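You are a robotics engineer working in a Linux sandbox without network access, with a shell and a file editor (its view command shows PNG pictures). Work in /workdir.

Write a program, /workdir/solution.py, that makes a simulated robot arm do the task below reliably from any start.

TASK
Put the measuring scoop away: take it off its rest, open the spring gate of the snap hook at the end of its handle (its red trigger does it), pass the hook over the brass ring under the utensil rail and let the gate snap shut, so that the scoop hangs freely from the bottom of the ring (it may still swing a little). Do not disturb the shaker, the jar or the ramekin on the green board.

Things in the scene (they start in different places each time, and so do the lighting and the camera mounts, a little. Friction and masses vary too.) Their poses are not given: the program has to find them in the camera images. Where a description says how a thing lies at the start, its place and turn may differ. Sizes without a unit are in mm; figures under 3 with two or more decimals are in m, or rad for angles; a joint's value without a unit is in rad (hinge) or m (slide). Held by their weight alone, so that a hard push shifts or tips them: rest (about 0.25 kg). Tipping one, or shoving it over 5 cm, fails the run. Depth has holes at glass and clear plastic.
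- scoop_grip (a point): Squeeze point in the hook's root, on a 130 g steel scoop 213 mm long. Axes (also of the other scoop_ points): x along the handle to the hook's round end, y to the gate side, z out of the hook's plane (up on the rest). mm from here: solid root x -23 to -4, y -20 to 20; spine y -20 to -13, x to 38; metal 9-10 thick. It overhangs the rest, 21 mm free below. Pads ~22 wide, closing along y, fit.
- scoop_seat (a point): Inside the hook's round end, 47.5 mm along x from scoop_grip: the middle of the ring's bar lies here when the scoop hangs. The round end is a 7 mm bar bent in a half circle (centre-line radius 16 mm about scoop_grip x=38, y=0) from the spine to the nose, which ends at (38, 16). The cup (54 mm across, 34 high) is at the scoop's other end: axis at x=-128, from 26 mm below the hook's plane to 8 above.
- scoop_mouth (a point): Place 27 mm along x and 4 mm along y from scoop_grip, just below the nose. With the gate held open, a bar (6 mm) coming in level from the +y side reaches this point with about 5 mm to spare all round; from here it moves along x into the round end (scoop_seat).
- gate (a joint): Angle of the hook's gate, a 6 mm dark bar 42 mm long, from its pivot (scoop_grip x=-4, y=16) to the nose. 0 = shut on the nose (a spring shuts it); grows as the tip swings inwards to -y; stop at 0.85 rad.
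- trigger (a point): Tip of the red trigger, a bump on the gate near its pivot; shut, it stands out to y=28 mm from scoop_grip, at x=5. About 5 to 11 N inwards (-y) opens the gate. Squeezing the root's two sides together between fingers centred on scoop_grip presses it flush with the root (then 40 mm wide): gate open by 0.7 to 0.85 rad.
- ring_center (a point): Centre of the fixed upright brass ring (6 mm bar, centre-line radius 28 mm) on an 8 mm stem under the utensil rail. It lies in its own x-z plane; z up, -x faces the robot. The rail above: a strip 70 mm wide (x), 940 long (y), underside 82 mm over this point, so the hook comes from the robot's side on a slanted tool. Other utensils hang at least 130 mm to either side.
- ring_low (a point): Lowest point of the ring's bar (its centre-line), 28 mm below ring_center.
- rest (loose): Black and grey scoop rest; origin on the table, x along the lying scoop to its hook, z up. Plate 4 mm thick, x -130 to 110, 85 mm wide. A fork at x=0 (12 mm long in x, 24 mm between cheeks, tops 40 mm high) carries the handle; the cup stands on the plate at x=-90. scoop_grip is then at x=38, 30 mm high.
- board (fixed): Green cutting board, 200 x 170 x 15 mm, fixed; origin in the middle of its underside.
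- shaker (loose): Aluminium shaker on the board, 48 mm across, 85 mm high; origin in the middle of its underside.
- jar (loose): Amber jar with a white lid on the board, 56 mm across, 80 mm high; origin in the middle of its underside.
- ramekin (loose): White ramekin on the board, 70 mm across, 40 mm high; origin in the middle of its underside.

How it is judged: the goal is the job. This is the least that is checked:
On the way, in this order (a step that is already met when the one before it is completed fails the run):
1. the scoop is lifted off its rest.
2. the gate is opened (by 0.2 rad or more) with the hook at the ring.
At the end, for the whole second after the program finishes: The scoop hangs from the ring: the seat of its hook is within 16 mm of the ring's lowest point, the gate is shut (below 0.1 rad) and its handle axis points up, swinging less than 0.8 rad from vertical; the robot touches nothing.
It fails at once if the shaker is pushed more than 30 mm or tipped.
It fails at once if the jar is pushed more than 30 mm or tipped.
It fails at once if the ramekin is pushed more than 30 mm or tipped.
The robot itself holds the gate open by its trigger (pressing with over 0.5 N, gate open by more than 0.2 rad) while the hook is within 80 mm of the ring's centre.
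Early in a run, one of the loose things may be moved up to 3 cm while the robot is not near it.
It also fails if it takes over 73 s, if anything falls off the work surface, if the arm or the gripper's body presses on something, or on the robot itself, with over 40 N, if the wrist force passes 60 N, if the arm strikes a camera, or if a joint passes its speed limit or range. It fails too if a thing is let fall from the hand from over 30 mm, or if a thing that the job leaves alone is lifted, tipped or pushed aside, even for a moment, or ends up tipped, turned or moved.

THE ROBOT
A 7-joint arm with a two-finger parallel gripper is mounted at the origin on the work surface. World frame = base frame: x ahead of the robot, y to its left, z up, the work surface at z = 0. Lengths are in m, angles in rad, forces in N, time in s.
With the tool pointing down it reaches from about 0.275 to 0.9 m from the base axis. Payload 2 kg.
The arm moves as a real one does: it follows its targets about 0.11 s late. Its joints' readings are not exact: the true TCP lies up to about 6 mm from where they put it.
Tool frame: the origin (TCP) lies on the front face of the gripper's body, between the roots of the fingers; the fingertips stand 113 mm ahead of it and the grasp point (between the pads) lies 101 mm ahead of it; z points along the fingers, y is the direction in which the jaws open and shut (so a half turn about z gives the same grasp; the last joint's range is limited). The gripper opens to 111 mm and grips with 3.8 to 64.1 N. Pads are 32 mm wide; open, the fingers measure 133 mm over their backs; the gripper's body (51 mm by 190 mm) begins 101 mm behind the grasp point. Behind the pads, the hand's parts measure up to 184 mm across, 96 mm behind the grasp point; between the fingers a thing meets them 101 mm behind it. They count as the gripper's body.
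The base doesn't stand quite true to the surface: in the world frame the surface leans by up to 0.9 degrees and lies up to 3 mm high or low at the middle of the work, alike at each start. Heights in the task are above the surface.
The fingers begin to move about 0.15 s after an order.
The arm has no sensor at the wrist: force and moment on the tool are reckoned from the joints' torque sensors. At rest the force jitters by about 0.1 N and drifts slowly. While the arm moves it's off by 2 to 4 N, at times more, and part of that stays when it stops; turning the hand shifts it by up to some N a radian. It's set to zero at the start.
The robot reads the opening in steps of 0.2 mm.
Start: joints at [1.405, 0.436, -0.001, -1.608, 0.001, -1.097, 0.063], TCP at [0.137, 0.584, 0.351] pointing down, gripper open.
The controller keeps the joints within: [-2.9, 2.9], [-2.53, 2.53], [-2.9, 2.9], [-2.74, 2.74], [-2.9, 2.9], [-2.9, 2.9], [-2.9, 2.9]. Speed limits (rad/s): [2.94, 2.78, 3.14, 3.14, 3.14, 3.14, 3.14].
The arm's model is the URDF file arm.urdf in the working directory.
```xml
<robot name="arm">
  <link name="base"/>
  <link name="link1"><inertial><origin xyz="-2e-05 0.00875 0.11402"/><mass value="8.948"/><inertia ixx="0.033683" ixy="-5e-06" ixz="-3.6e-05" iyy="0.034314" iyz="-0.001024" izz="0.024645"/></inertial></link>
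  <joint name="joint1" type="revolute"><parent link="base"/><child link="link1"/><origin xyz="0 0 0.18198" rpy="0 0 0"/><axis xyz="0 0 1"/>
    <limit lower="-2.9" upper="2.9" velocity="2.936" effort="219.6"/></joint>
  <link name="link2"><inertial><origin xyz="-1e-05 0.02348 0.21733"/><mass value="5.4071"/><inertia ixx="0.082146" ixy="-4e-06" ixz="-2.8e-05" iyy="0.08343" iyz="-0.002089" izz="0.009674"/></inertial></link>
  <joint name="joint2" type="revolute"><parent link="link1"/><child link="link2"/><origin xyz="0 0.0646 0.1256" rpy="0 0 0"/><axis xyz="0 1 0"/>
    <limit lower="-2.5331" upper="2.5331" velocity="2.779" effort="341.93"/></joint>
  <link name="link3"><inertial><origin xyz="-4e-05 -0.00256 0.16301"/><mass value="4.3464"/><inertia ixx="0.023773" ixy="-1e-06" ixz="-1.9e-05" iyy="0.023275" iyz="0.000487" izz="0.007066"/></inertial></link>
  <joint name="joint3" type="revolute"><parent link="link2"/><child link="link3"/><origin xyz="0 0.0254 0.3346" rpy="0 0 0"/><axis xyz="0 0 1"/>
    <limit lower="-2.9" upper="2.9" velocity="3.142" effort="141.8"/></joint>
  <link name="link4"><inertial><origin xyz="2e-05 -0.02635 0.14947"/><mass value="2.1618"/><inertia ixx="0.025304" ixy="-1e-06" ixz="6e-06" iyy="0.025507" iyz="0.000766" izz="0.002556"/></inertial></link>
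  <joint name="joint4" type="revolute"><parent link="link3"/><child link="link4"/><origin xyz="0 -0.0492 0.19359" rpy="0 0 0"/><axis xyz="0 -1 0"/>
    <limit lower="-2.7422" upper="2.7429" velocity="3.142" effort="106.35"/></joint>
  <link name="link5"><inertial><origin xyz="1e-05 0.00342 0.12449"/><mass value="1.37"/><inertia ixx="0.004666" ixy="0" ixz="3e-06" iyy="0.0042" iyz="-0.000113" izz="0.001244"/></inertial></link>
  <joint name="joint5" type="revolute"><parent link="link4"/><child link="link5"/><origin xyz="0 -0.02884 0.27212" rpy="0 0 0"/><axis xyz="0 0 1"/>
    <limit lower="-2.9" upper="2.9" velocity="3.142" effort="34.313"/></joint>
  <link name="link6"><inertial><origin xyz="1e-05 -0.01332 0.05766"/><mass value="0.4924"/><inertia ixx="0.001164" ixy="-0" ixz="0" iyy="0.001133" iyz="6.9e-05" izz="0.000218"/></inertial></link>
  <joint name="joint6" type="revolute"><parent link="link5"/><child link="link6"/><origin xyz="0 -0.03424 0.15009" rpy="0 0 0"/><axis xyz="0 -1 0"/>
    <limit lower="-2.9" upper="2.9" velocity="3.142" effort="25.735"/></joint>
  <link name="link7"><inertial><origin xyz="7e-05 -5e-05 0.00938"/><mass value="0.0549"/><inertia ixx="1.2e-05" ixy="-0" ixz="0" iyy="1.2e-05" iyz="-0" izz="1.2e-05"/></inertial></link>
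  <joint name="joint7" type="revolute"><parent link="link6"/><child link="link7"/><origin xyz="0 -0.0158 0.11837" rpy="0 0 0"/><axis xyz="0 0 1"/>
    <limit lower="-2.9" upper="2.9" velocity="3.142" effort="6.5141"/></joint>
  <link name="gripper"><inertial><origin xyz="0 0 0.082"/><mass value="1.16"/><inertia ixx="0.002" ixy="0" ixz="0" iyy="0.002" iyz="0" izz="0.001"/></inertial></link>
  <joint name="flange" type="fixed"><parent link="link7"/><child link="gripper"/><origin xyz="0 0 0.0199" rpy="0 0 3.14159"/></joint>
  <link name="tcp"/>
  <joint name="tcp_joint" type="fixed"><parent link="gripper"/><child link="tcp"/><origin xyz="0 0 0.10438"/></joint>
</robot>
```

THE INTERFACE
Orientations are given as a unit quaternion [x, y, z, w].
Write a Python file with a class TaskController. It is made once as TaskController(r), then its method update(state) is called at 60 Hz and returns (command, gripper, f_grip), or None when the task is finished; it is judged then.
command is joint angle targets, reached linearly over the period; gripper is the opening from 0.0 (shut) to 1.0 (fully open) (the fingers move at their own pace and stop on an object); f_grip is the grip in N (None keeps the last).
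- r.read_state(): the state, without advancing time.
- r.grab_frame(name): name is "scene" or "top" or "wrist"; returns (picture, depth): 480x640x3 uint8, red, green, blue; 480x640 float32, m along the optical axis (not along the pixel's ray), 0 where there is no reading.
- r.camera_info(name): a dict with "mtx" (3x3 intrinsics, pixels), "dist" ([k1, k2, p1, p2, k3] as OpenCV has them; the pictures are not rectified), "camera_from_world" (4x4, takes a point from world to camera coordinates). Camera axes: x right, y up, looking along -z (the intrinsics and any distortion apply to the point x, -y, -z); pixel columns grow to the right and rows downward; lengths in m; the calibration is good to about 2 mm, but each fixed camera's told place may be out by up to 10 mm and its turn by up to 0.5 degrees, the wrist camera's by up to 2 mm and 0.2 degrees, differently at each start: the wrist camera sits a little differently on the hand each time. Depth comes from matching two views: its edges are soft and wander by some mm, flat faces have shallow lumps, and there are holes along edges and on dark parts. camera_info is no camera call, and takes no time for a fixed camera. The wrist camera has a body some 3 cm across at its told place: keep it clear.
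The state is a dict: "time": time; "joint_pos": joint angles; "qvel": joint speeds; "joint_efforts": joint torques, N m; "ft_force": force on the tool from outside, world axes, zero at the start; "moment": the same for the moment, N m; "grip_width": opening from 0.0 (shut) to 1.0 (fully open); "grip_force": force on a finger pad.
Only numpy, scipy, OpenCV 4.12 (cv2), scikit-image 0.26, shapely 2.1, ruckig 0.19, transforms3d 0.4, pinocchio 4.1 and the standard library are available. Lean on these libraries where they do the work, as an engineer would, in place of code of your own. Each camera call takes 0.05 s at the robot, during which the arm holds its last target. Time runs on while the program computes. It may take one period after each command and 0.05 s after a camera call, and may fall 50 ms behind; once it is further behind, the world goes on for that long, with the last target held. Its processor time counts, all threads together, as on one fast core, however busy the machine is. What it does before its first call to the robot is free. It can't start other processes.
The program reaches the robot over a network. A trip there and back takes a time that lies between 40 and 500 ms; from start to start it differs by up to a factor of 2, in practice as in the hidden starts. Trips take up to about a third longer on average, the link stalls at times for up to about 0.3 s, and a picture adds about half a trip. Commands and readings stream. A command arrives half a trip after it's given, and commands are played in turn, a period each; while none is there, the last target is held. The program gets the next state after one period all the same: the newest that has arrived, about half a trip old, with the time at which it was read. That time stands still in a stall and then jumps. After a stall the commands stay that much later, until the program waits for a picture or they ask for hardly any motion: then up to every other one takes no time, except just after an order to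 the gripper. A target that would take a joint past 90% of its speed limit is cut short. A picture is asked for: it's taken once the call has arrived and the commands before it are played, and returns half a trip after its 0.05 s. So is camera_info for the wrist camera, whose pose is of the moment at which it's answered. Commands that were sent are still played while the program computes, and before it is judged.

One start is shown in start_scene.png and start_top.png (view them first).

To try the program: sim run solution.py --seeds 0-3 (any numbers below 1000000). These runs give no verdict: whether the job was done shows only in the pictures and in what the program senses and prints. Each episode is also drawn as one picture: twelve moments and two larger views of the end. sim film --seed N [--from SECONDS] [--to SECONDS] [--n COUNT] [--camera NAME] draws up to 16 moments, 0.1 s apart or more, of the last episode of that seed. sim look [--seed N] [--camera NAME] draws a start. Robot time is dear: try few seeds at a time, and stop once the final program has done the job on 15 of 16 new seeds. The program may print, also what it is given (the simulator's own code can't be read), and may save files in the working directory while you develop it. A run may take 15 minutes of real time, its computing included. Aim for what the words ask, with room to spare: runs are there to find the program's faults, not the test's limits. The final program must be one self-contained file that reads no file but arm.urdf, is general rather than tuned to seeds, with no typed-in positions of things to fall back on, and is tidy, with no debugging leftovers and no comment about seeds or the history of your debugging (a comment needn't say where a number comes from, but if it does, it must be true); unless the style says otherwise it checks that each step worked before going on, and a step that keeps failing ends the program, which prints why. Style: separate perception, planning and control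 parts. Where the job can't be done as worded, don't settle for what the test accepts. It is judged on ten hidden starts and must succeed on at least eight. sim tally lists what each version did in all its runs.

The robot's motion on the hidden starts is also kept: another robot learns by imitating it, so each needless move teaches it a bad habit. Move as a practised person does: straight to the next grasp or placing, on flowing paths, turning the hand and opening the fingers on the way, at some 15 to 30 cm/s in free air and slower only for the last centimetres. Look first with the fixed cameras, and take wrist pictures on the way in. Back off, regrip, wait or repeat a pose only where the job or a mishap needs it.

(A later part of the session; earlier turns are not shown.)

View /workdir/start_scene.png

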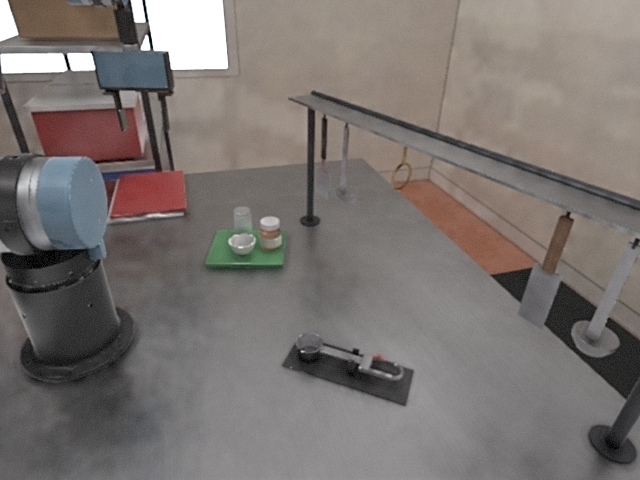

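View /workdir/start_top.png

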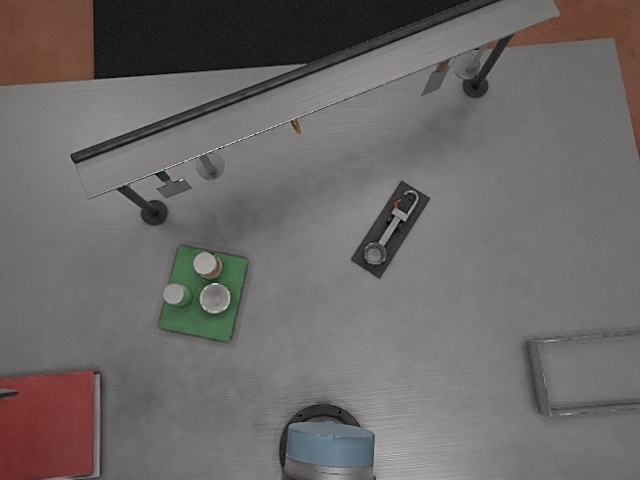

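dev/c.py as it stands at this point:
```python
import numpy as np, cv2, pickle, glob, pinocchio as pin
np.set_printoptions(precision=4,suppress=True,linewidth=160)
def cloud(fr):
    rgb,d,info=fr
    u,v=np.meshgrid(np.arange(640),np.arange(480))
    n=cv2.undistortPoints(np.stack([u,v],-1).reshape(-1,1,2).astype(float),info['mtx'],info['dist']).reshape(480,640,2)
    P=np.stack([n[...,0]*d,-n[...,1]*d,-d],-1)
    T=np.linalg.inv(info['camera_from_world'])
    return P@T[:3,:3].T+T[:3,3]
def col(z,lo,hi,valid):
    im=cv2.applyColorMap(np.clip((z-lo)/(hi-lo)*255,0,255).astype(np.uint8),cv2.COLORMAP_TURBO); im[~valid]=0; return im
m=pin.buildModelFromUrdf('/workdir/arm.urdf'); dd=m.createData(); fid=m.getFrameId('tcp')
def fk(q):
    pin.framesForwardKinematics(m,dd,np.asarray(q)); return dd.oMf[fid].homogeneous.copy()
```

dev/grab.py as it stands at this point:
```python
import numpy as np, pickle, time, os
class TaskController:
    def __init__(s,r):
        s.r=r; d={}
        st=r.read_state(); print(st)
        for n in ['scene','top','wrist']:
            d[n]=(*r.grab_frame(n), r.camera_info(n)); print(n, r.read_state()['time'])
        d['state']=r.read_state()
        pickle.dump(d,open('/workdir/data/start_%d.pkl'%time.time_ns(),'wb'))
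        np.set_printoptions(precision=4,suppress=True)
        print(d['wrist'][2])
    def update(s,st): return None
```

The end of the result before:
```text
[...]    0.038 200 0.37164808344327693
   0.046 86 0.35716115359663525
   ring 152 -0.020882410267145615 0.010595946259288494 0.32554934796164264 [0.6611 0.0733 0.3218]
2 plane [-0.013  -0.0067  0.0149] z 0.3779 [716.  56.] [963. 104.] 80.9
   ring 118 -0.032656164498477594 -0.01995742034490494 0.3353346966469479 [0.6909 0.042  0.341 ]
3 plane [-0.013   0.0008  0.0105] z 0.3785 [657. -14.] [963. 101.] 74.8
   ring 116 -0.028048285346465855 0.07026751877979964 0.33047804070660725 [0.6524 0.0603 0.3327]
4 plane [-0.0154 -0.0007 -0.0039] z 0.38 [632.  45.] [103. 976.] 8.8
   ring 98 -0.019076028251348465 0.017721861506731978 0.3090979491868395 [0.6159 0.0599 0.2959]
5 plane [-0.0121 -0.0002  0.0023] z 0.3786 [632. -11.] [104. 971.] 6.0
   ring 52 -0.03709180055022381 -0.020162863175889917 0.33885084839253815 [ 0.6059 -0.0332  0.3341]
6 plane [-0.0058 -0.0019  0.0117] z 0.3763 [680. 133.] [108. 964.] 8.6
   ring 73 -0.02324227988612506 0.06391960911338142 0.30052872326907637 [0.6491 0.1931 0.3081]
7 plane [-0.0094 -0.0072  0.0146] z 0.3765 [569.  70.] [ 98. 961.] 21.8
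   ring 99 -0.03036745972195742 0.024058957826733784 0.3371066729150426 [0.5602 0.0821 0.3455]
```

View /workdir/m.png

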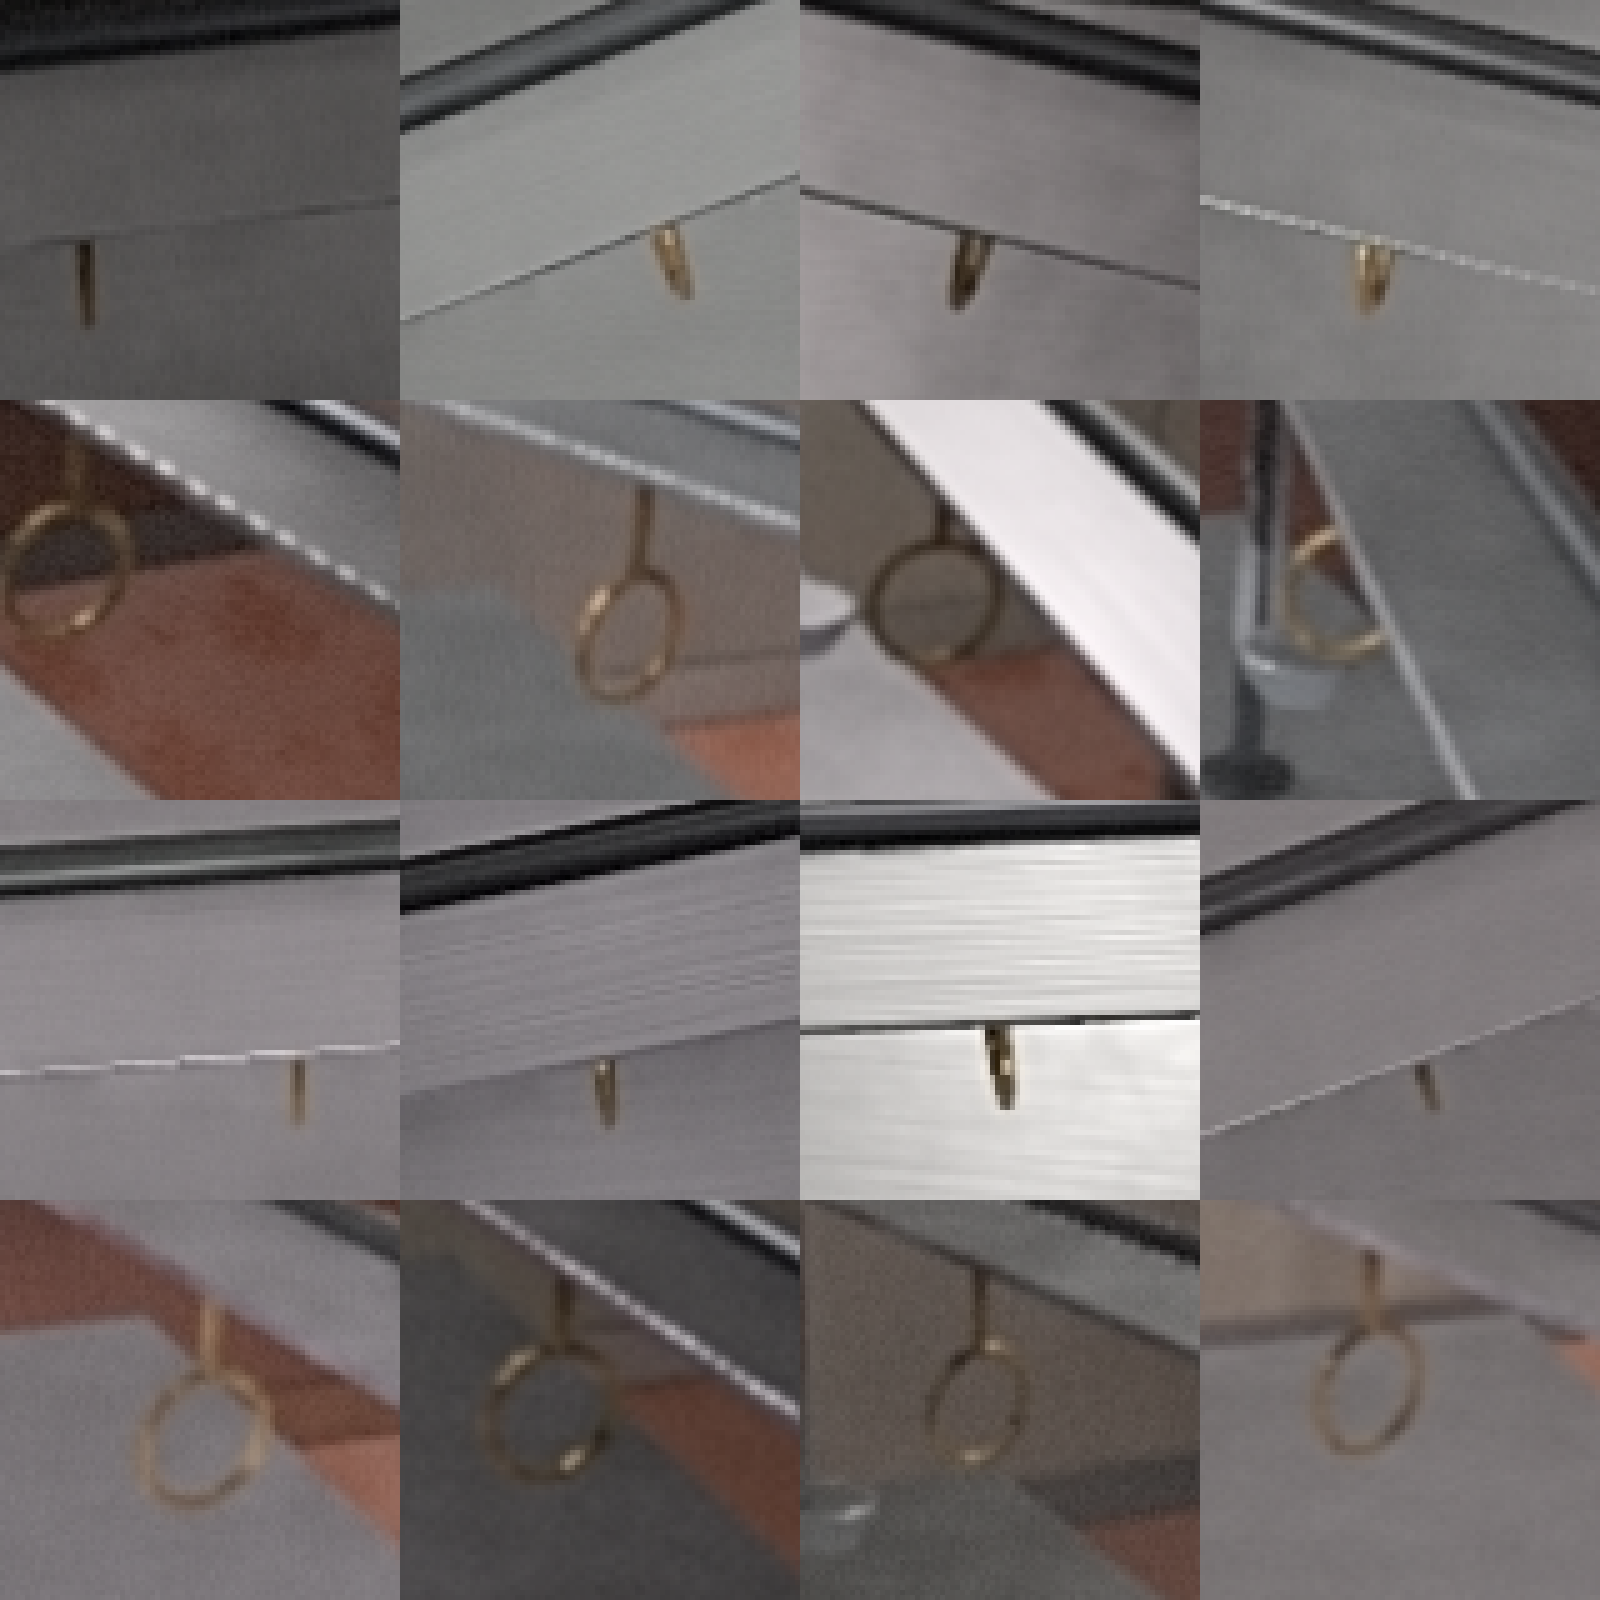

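```bash
cd /workdir/dev; cat > v3.py <<'E'
from c import *
from scipy import ndimage as ndi
F=sorted(glob.glob('/workdir/data/start*'))
rows=[]
for i,f in enumerate(F):
    d=pickle.load(open(f,'rb'))
    P=cloud(d['top']); ok=d['top'][1]>0
    t=P[ok&(abs(P[...,2])<.03)&(P[...,0]>.15)&(P[...,0]<.8)][::10]
    for tol in (.02,.008,.004):
        c=np.linalg.lstsq(np.c_[t[:,:2],np.ones(len(t))],t[:,2],rcond=None)[0]; t=t[abs(np.c_[t[:,:2],np.ones(len(t))]@c-t[:,2])<tol]
    h=P[...,2]-P[...,:2]@c[:2]-c[2]
    lab,n=ndi.label(ok&(h>.3)&(P[...,0]>.3)); k=np.argmax(np.bincount(lab.ravel())[1:])+1
    R=P[lab==k]; hh=h[lab==k]; z=np.median(hh); s=abs(hh-z)<.004
    cen=R[s,:2].mean(0); u=np.linalg.svd(R[s,:2]-cen,full_matrices=False)[2][1]
    u*=np.sign(u[0]); v=np.array([-u[1],u[0]])
    X=(P[...,:2]-cen)@u; Y=(P[...,:2]-cen)@v
    print(np.degrees(np.arctan2(u[1],u[0])),np.percentile((R[s,:2]-cen)@u,[.5,2,50,98,99.5]))
    im=np.full((450,1000,3),255,np.uint8); im2=np.full((450,1000,3),255,np.uint8)
    s=ok&(h>.015)&(abs(Y)<.499)&(X>-.39)&(X<.059)&(h<.449)
    o=np.argsort(-h[s])
    C=col(h,0,.4,ok)
    a=((.06-X[s])*1000).astype(int)[o]; b=((.5-Y[s])*1000).astype(int)[o]
    for da in (0,1):
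      for db in (0,1): im[np.minimum(a+da,449),np.minimum(b+db,999)]=C[s][o]
    for x in (60,110,160,210): im[x]=128
    rows.append(im)
cv2.imwrite('/workdir/m.png',np.hstack([np.vstack(rows[:4]),np.vstack(rows[4:])]))
E
python3 v3.py; cd ..; for s in $(seq 100 123); do sim look --seed $s --camera top >/dev/null; done; python3 -c "
import cv2,numpy as np
I=[cv2.resize(cv2.imread(f'pics/look_{i}.png'),(480,360)) for i in range(8,32)]
cv2.imwrite('m2.png',np.vstack([np.hstack(I[k:k+4]) for k in range(0,24,4)]))
"
```

View /workdir/m.png

View /workdir/m2.png

```text
2.027217052714445 [-0.0364 -0.0347 -0.0003  0.0367  0.0472]
19.52421738883598 [-0.035  -0.0335 -0.0003  0.036   0.046 ]
-9.205958737851741 [-0.0355 -0.0338 -0.0002  0.0352  0.0472]
-15.392267829965185 [-0.0356 -0.0338 -0.0003  0.035   0.0469]
8.998970942322314 [-0.0357 -0.034  -0.0004  0.0358  0.047 ]
5.921998724614351 [-0.0354 -0.0338 -0.0004  0.0351  0.0477]
8.980924561949315 [-0.036  -0.0343 -0.0003  0.036   0.0482]
21.71221400223429 [-0.0351 -0.0336 -0.0002  0.0349  0.0469]
```

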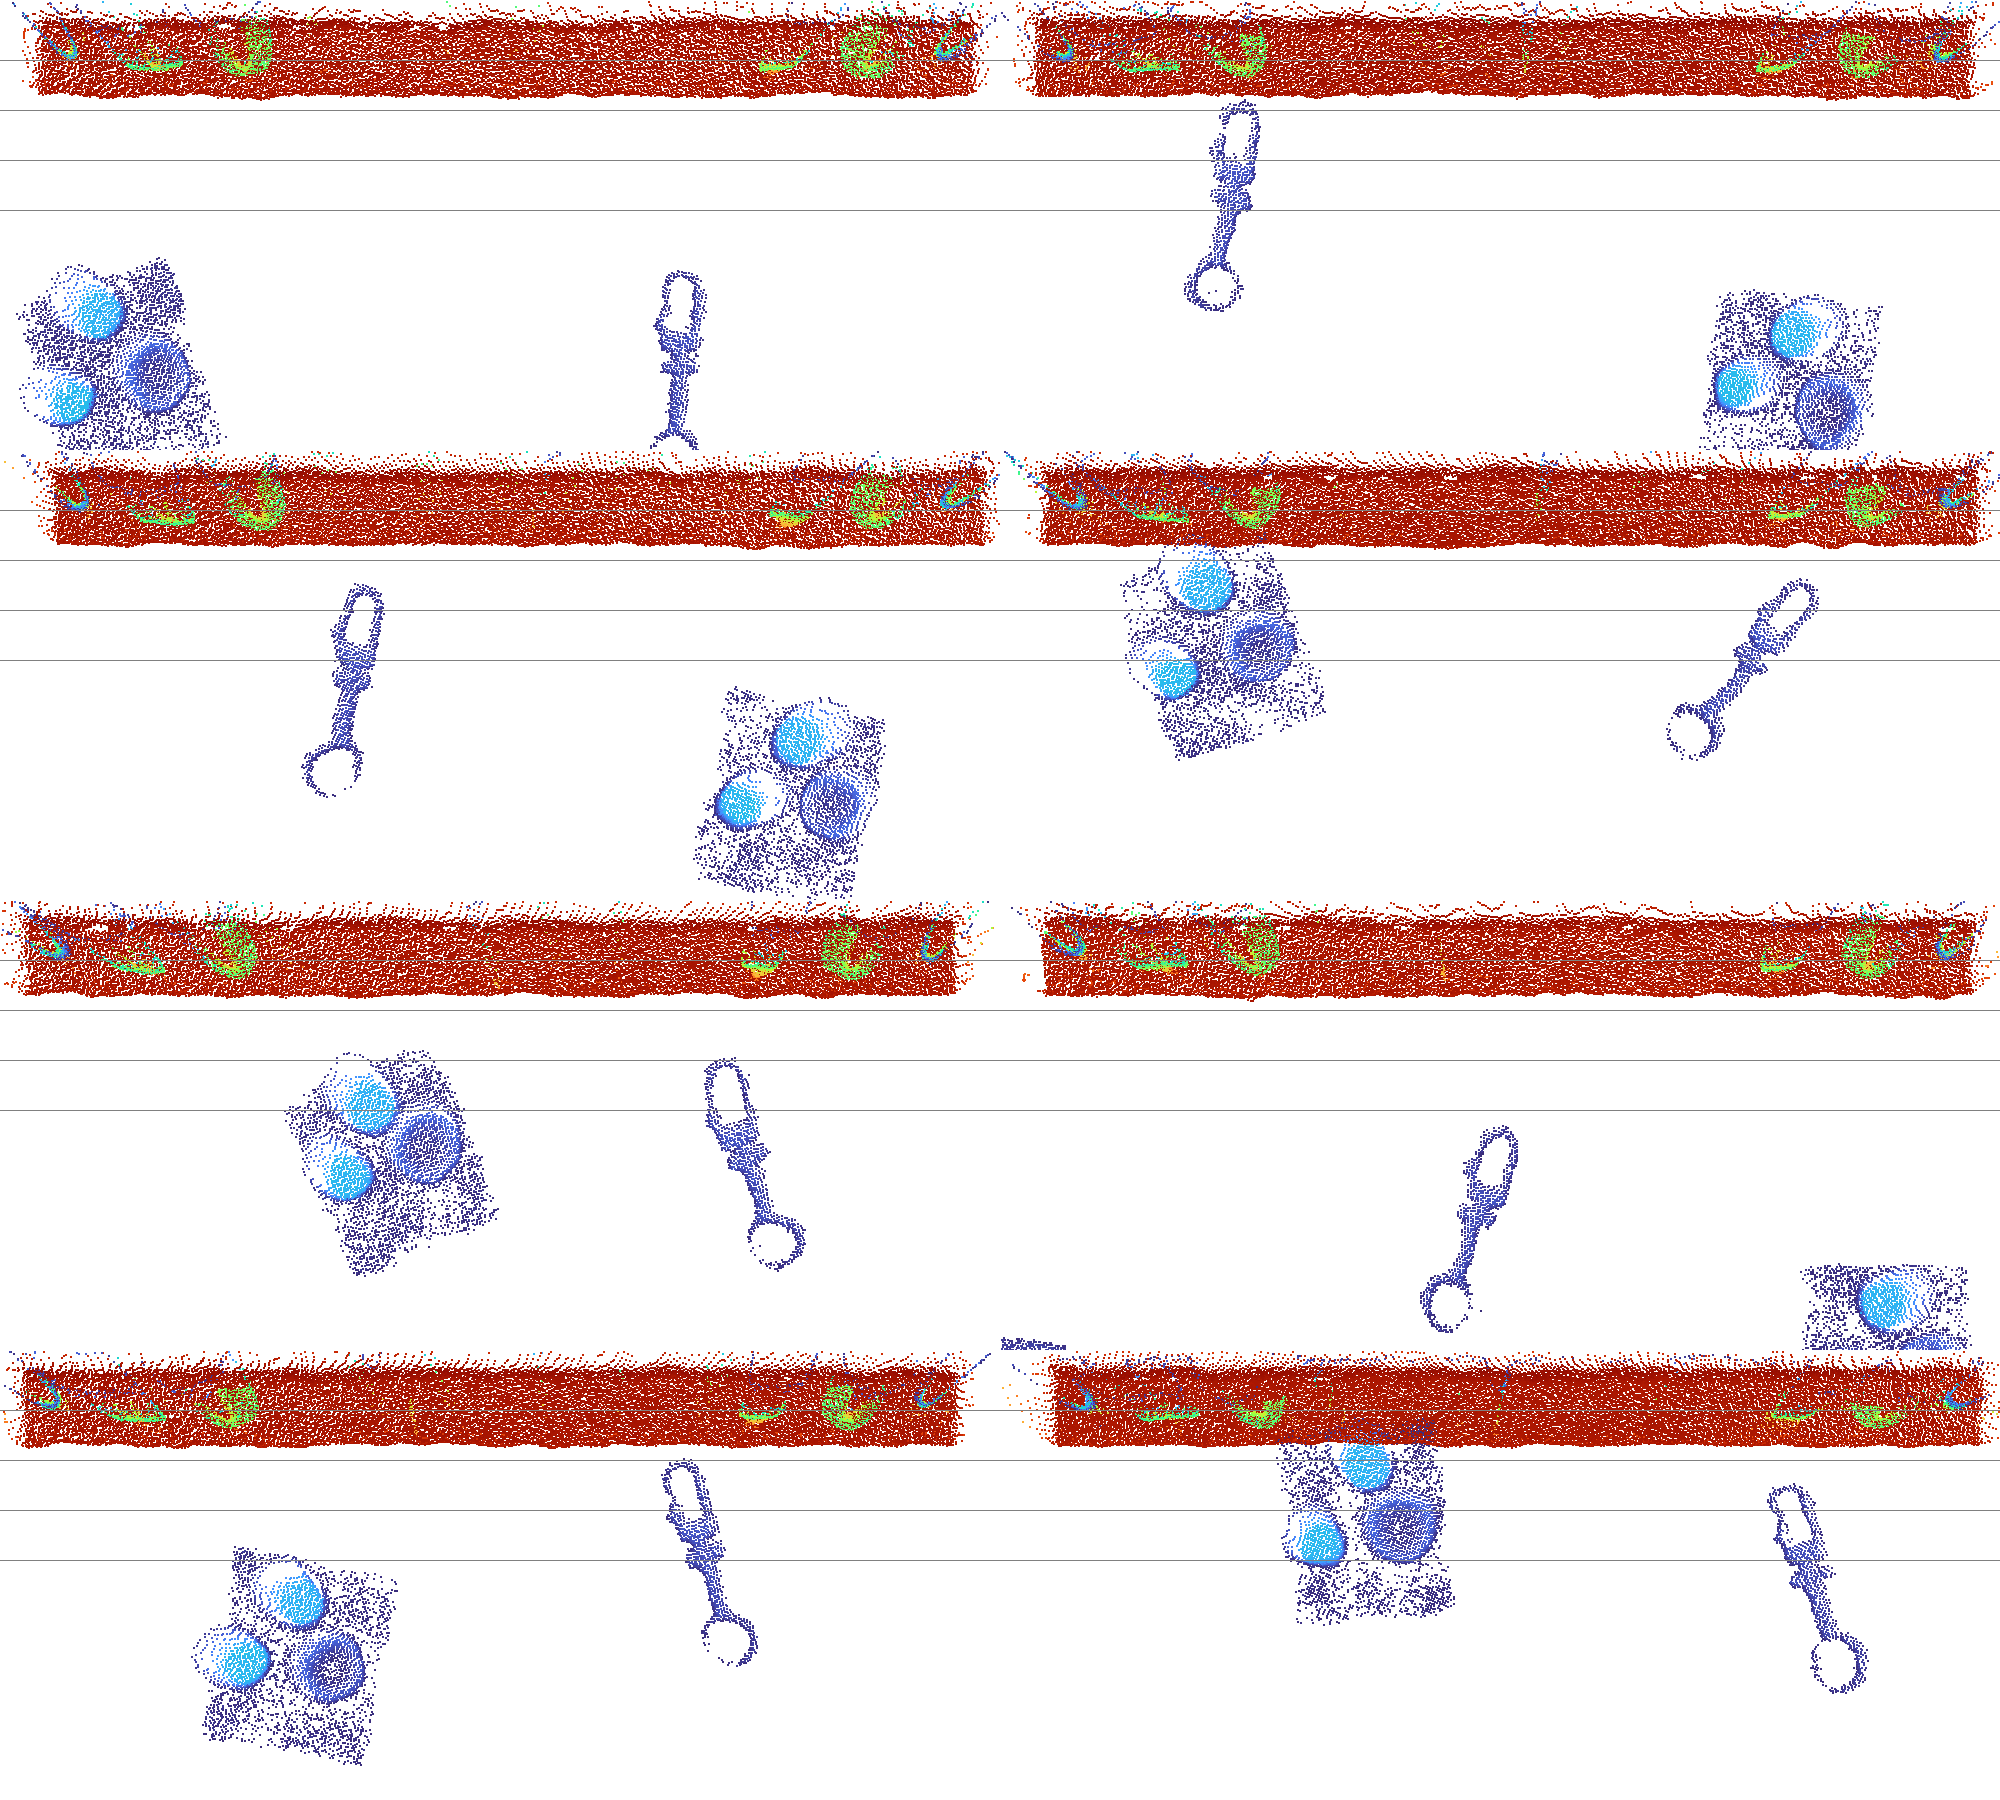

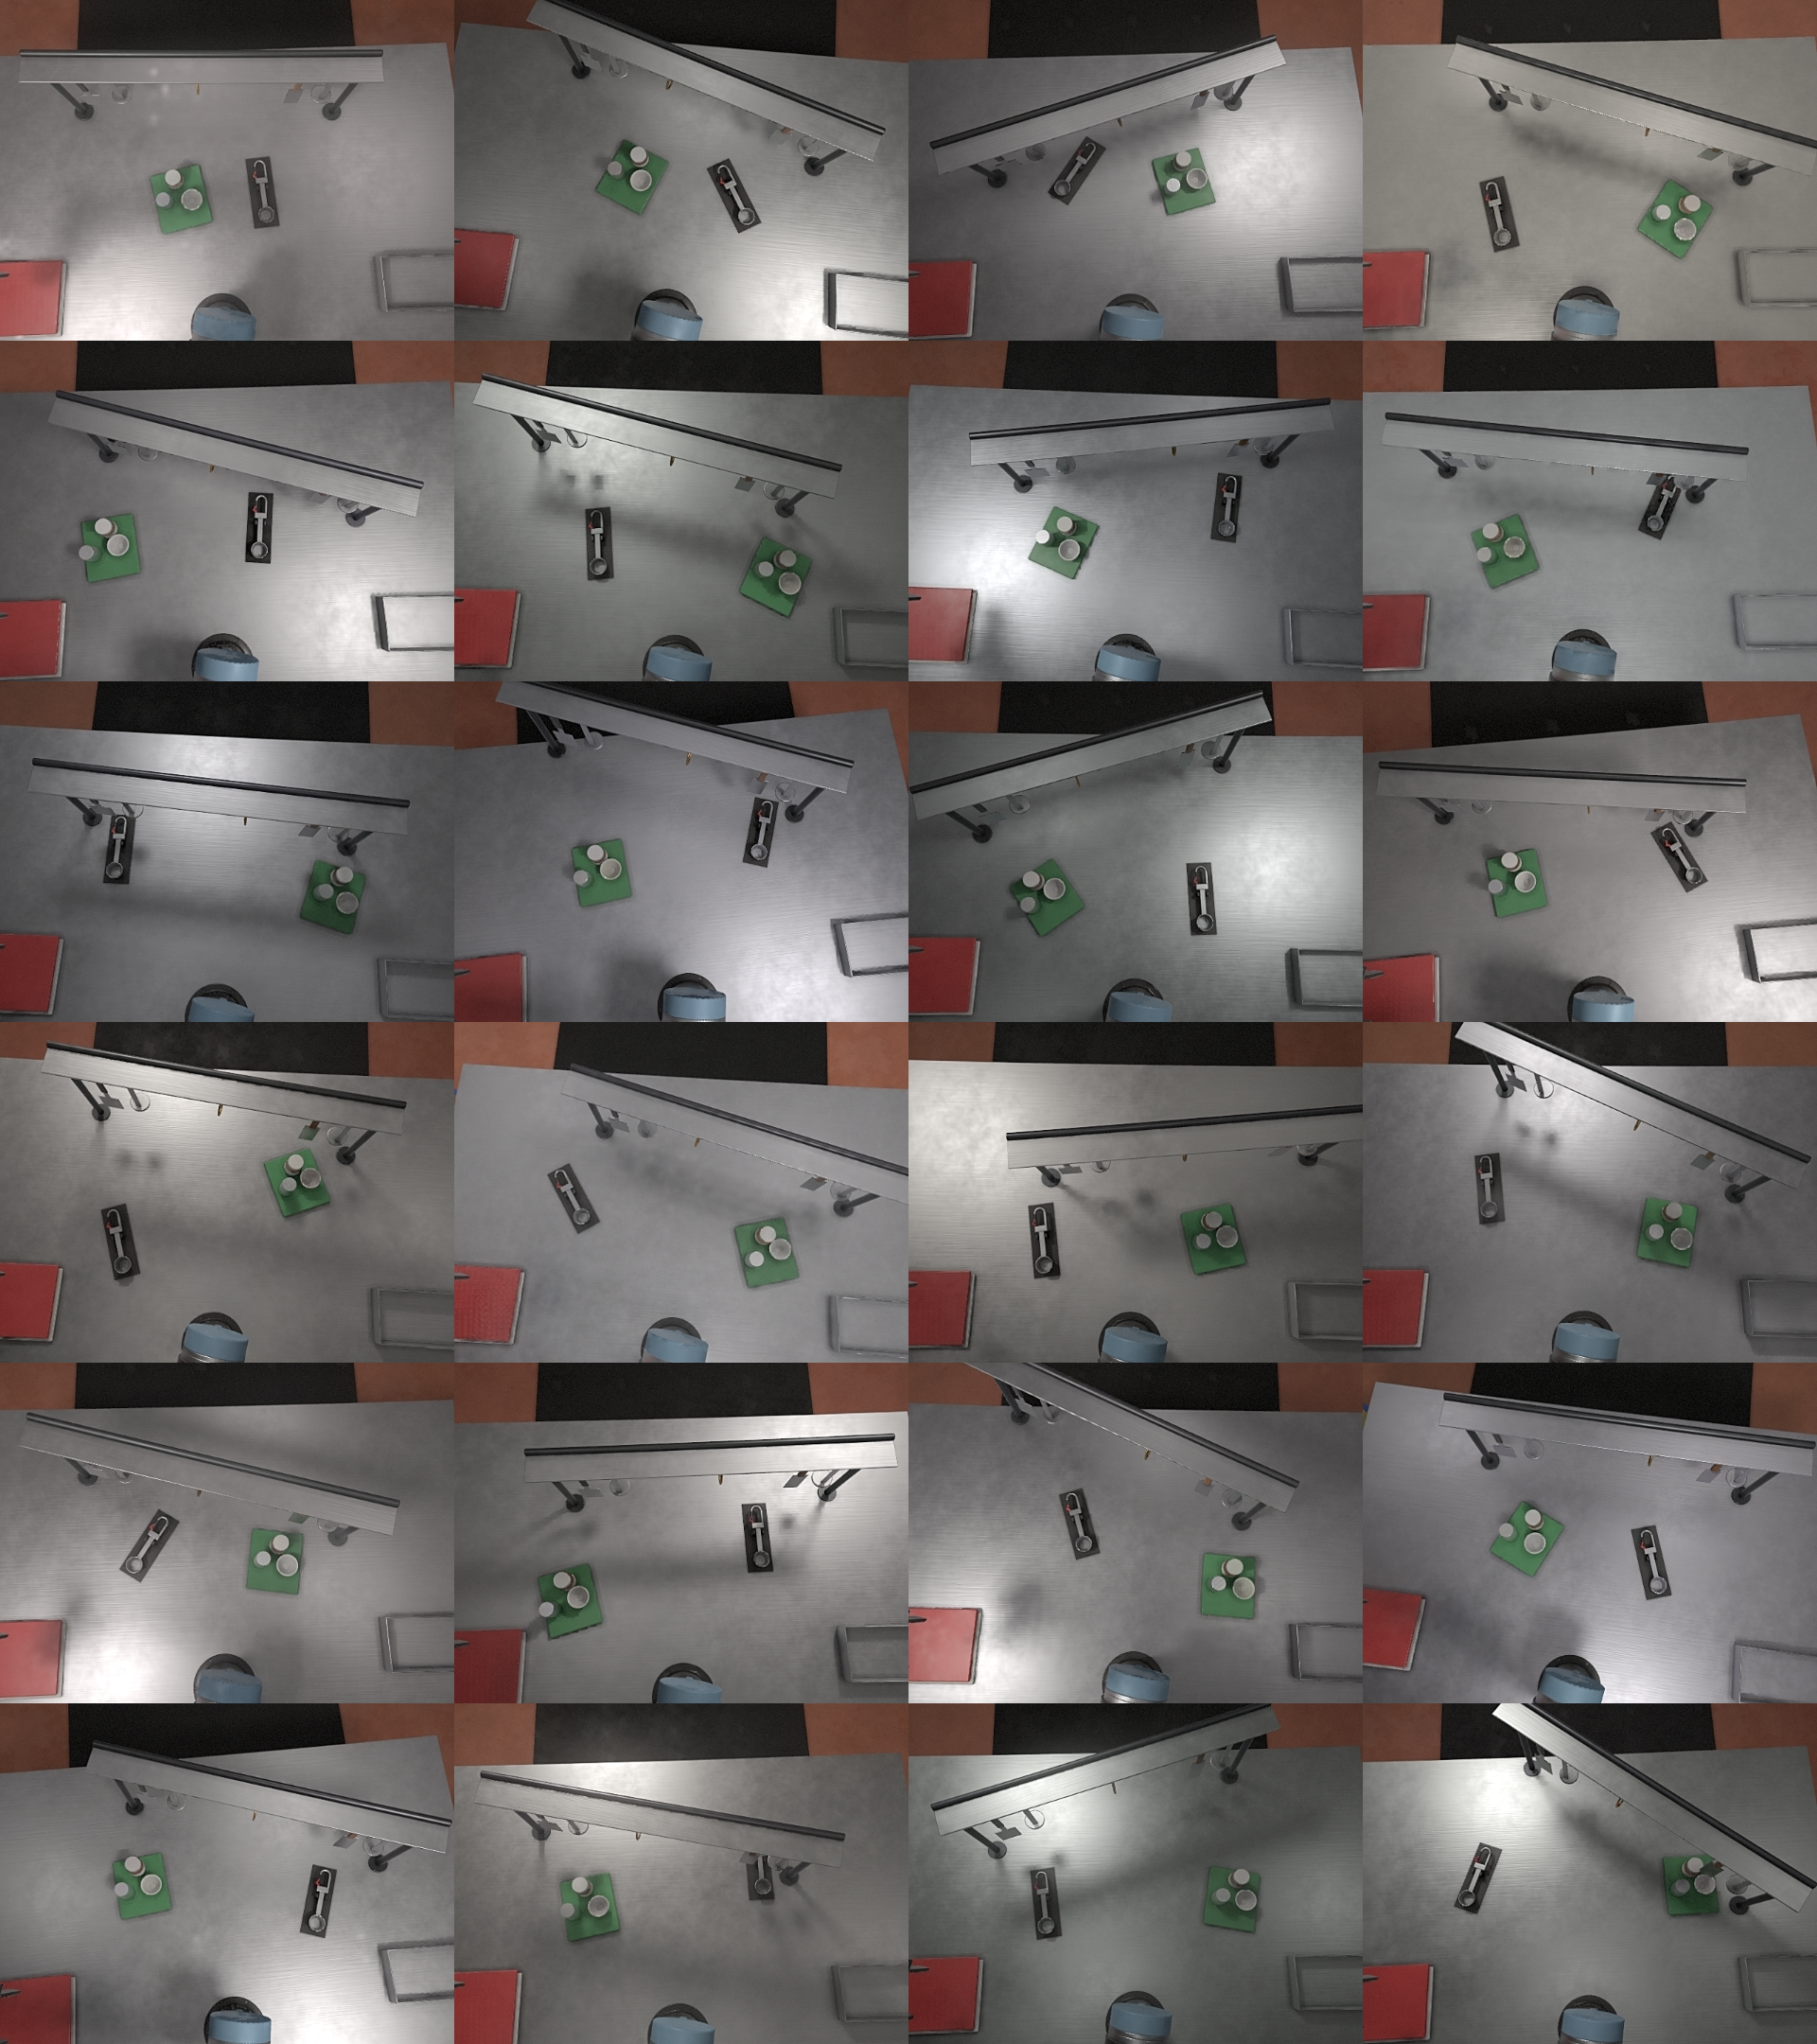

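```bash
cd /workdir; sed -i '/print/d' dev/grab.py; cat > dev/grab.py <<'E'
import numpy as np, pickle, time, os
class TaskController:
    def __init__(s,r):
        d={}
        for n in ['scene','top']:
            d[n]=(*r.grab_frame(n), r.camera_info(n))
        f='/workdir/data/start_%d.pkl'%time.time_ns(); print(f)
        pickle.dump(d,open(f,'wb'))
    def update(s,st): return None
E
sim run dev/grab.py --seeds 102,107,108,109,111,121,123,117 | grep -v peaks; cd dev; sed -i "s/glob.glob('\/workdir\/data\/start\*'))/glob.glob('\/workdir\/data\/start*'))[8:]/; s/X>-.39/X>-.33/; s/X<.059/X<.119/; s/(.06-X/(.12-X/; s/(60,110,160,210)/(120,170,220,270)/; s/(h<.449)/(h<.36)/" v3.py; python3 v3.py; cd ..; sim look --seed 121; sim look --seed 107
```

View /workdir/m.png

View /workdir/pics/look_32.png

```text
seed 102: ran (1.77 s)
  printed:
    /workdir/data/start_1799220329000827464.pkl
seed 107: ran (1.76 s)
  printed:
    /workdir/data/start_1799220328976218668.pkl
seed 108: ran (1.96 s)
  printed:
    /workdir/data/start_1799220329015098506.pkl
seed 109: ran (2.11 s)
  printed:
    /workdir/data/start_1799220329036018767.pkl
seed 111: ran (1.77 s)
  printed:
    /workdir/data/start_1799220330900494645.pkl
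seed 121: ran (1.78 s)
  printed:
    /workdir/data/start_1799220330922593568.pkl
seed 123: ran (1.91 s)
  printed:
    /workdir/data/start_1799220330959593233.pkl
seed 117: ran (1.82 s)
  printed:
    /workdir/data/start_1799220330946428663.pkl
8 run
-6.994406160904119 [-0.0352 -0.0338 -0.0003  0.0358  0.0468]
17.09171857693233 [-0.0354 -0.0336 -0.0003  0.0353  0.0467]
-3.9414828596237257 [-0.0354 -0.0339 -0.0003  0.0352  0.0482]
-21.954078236328943 [-0.0355 -0.0338 -0.0003  0.0351  0.0469]
-8.955916373047721 [-0.036  -0.0343 -0.0003  0.0362  0.0472]
-12.803265405762332 [-0.0351 -0.0334 -0.0002  0.0344  0.0466]
0.42646252834657683 [-0.0354 -0.0338 -0.0002  0.0357  0.0475]
-36.90775896375805 [-0.0355 -0.0337 -0.0005  0.0357  0.047 ]
picture: /workdir/pics/look_32.png
picture: /workdir/pics/look_33.png
```

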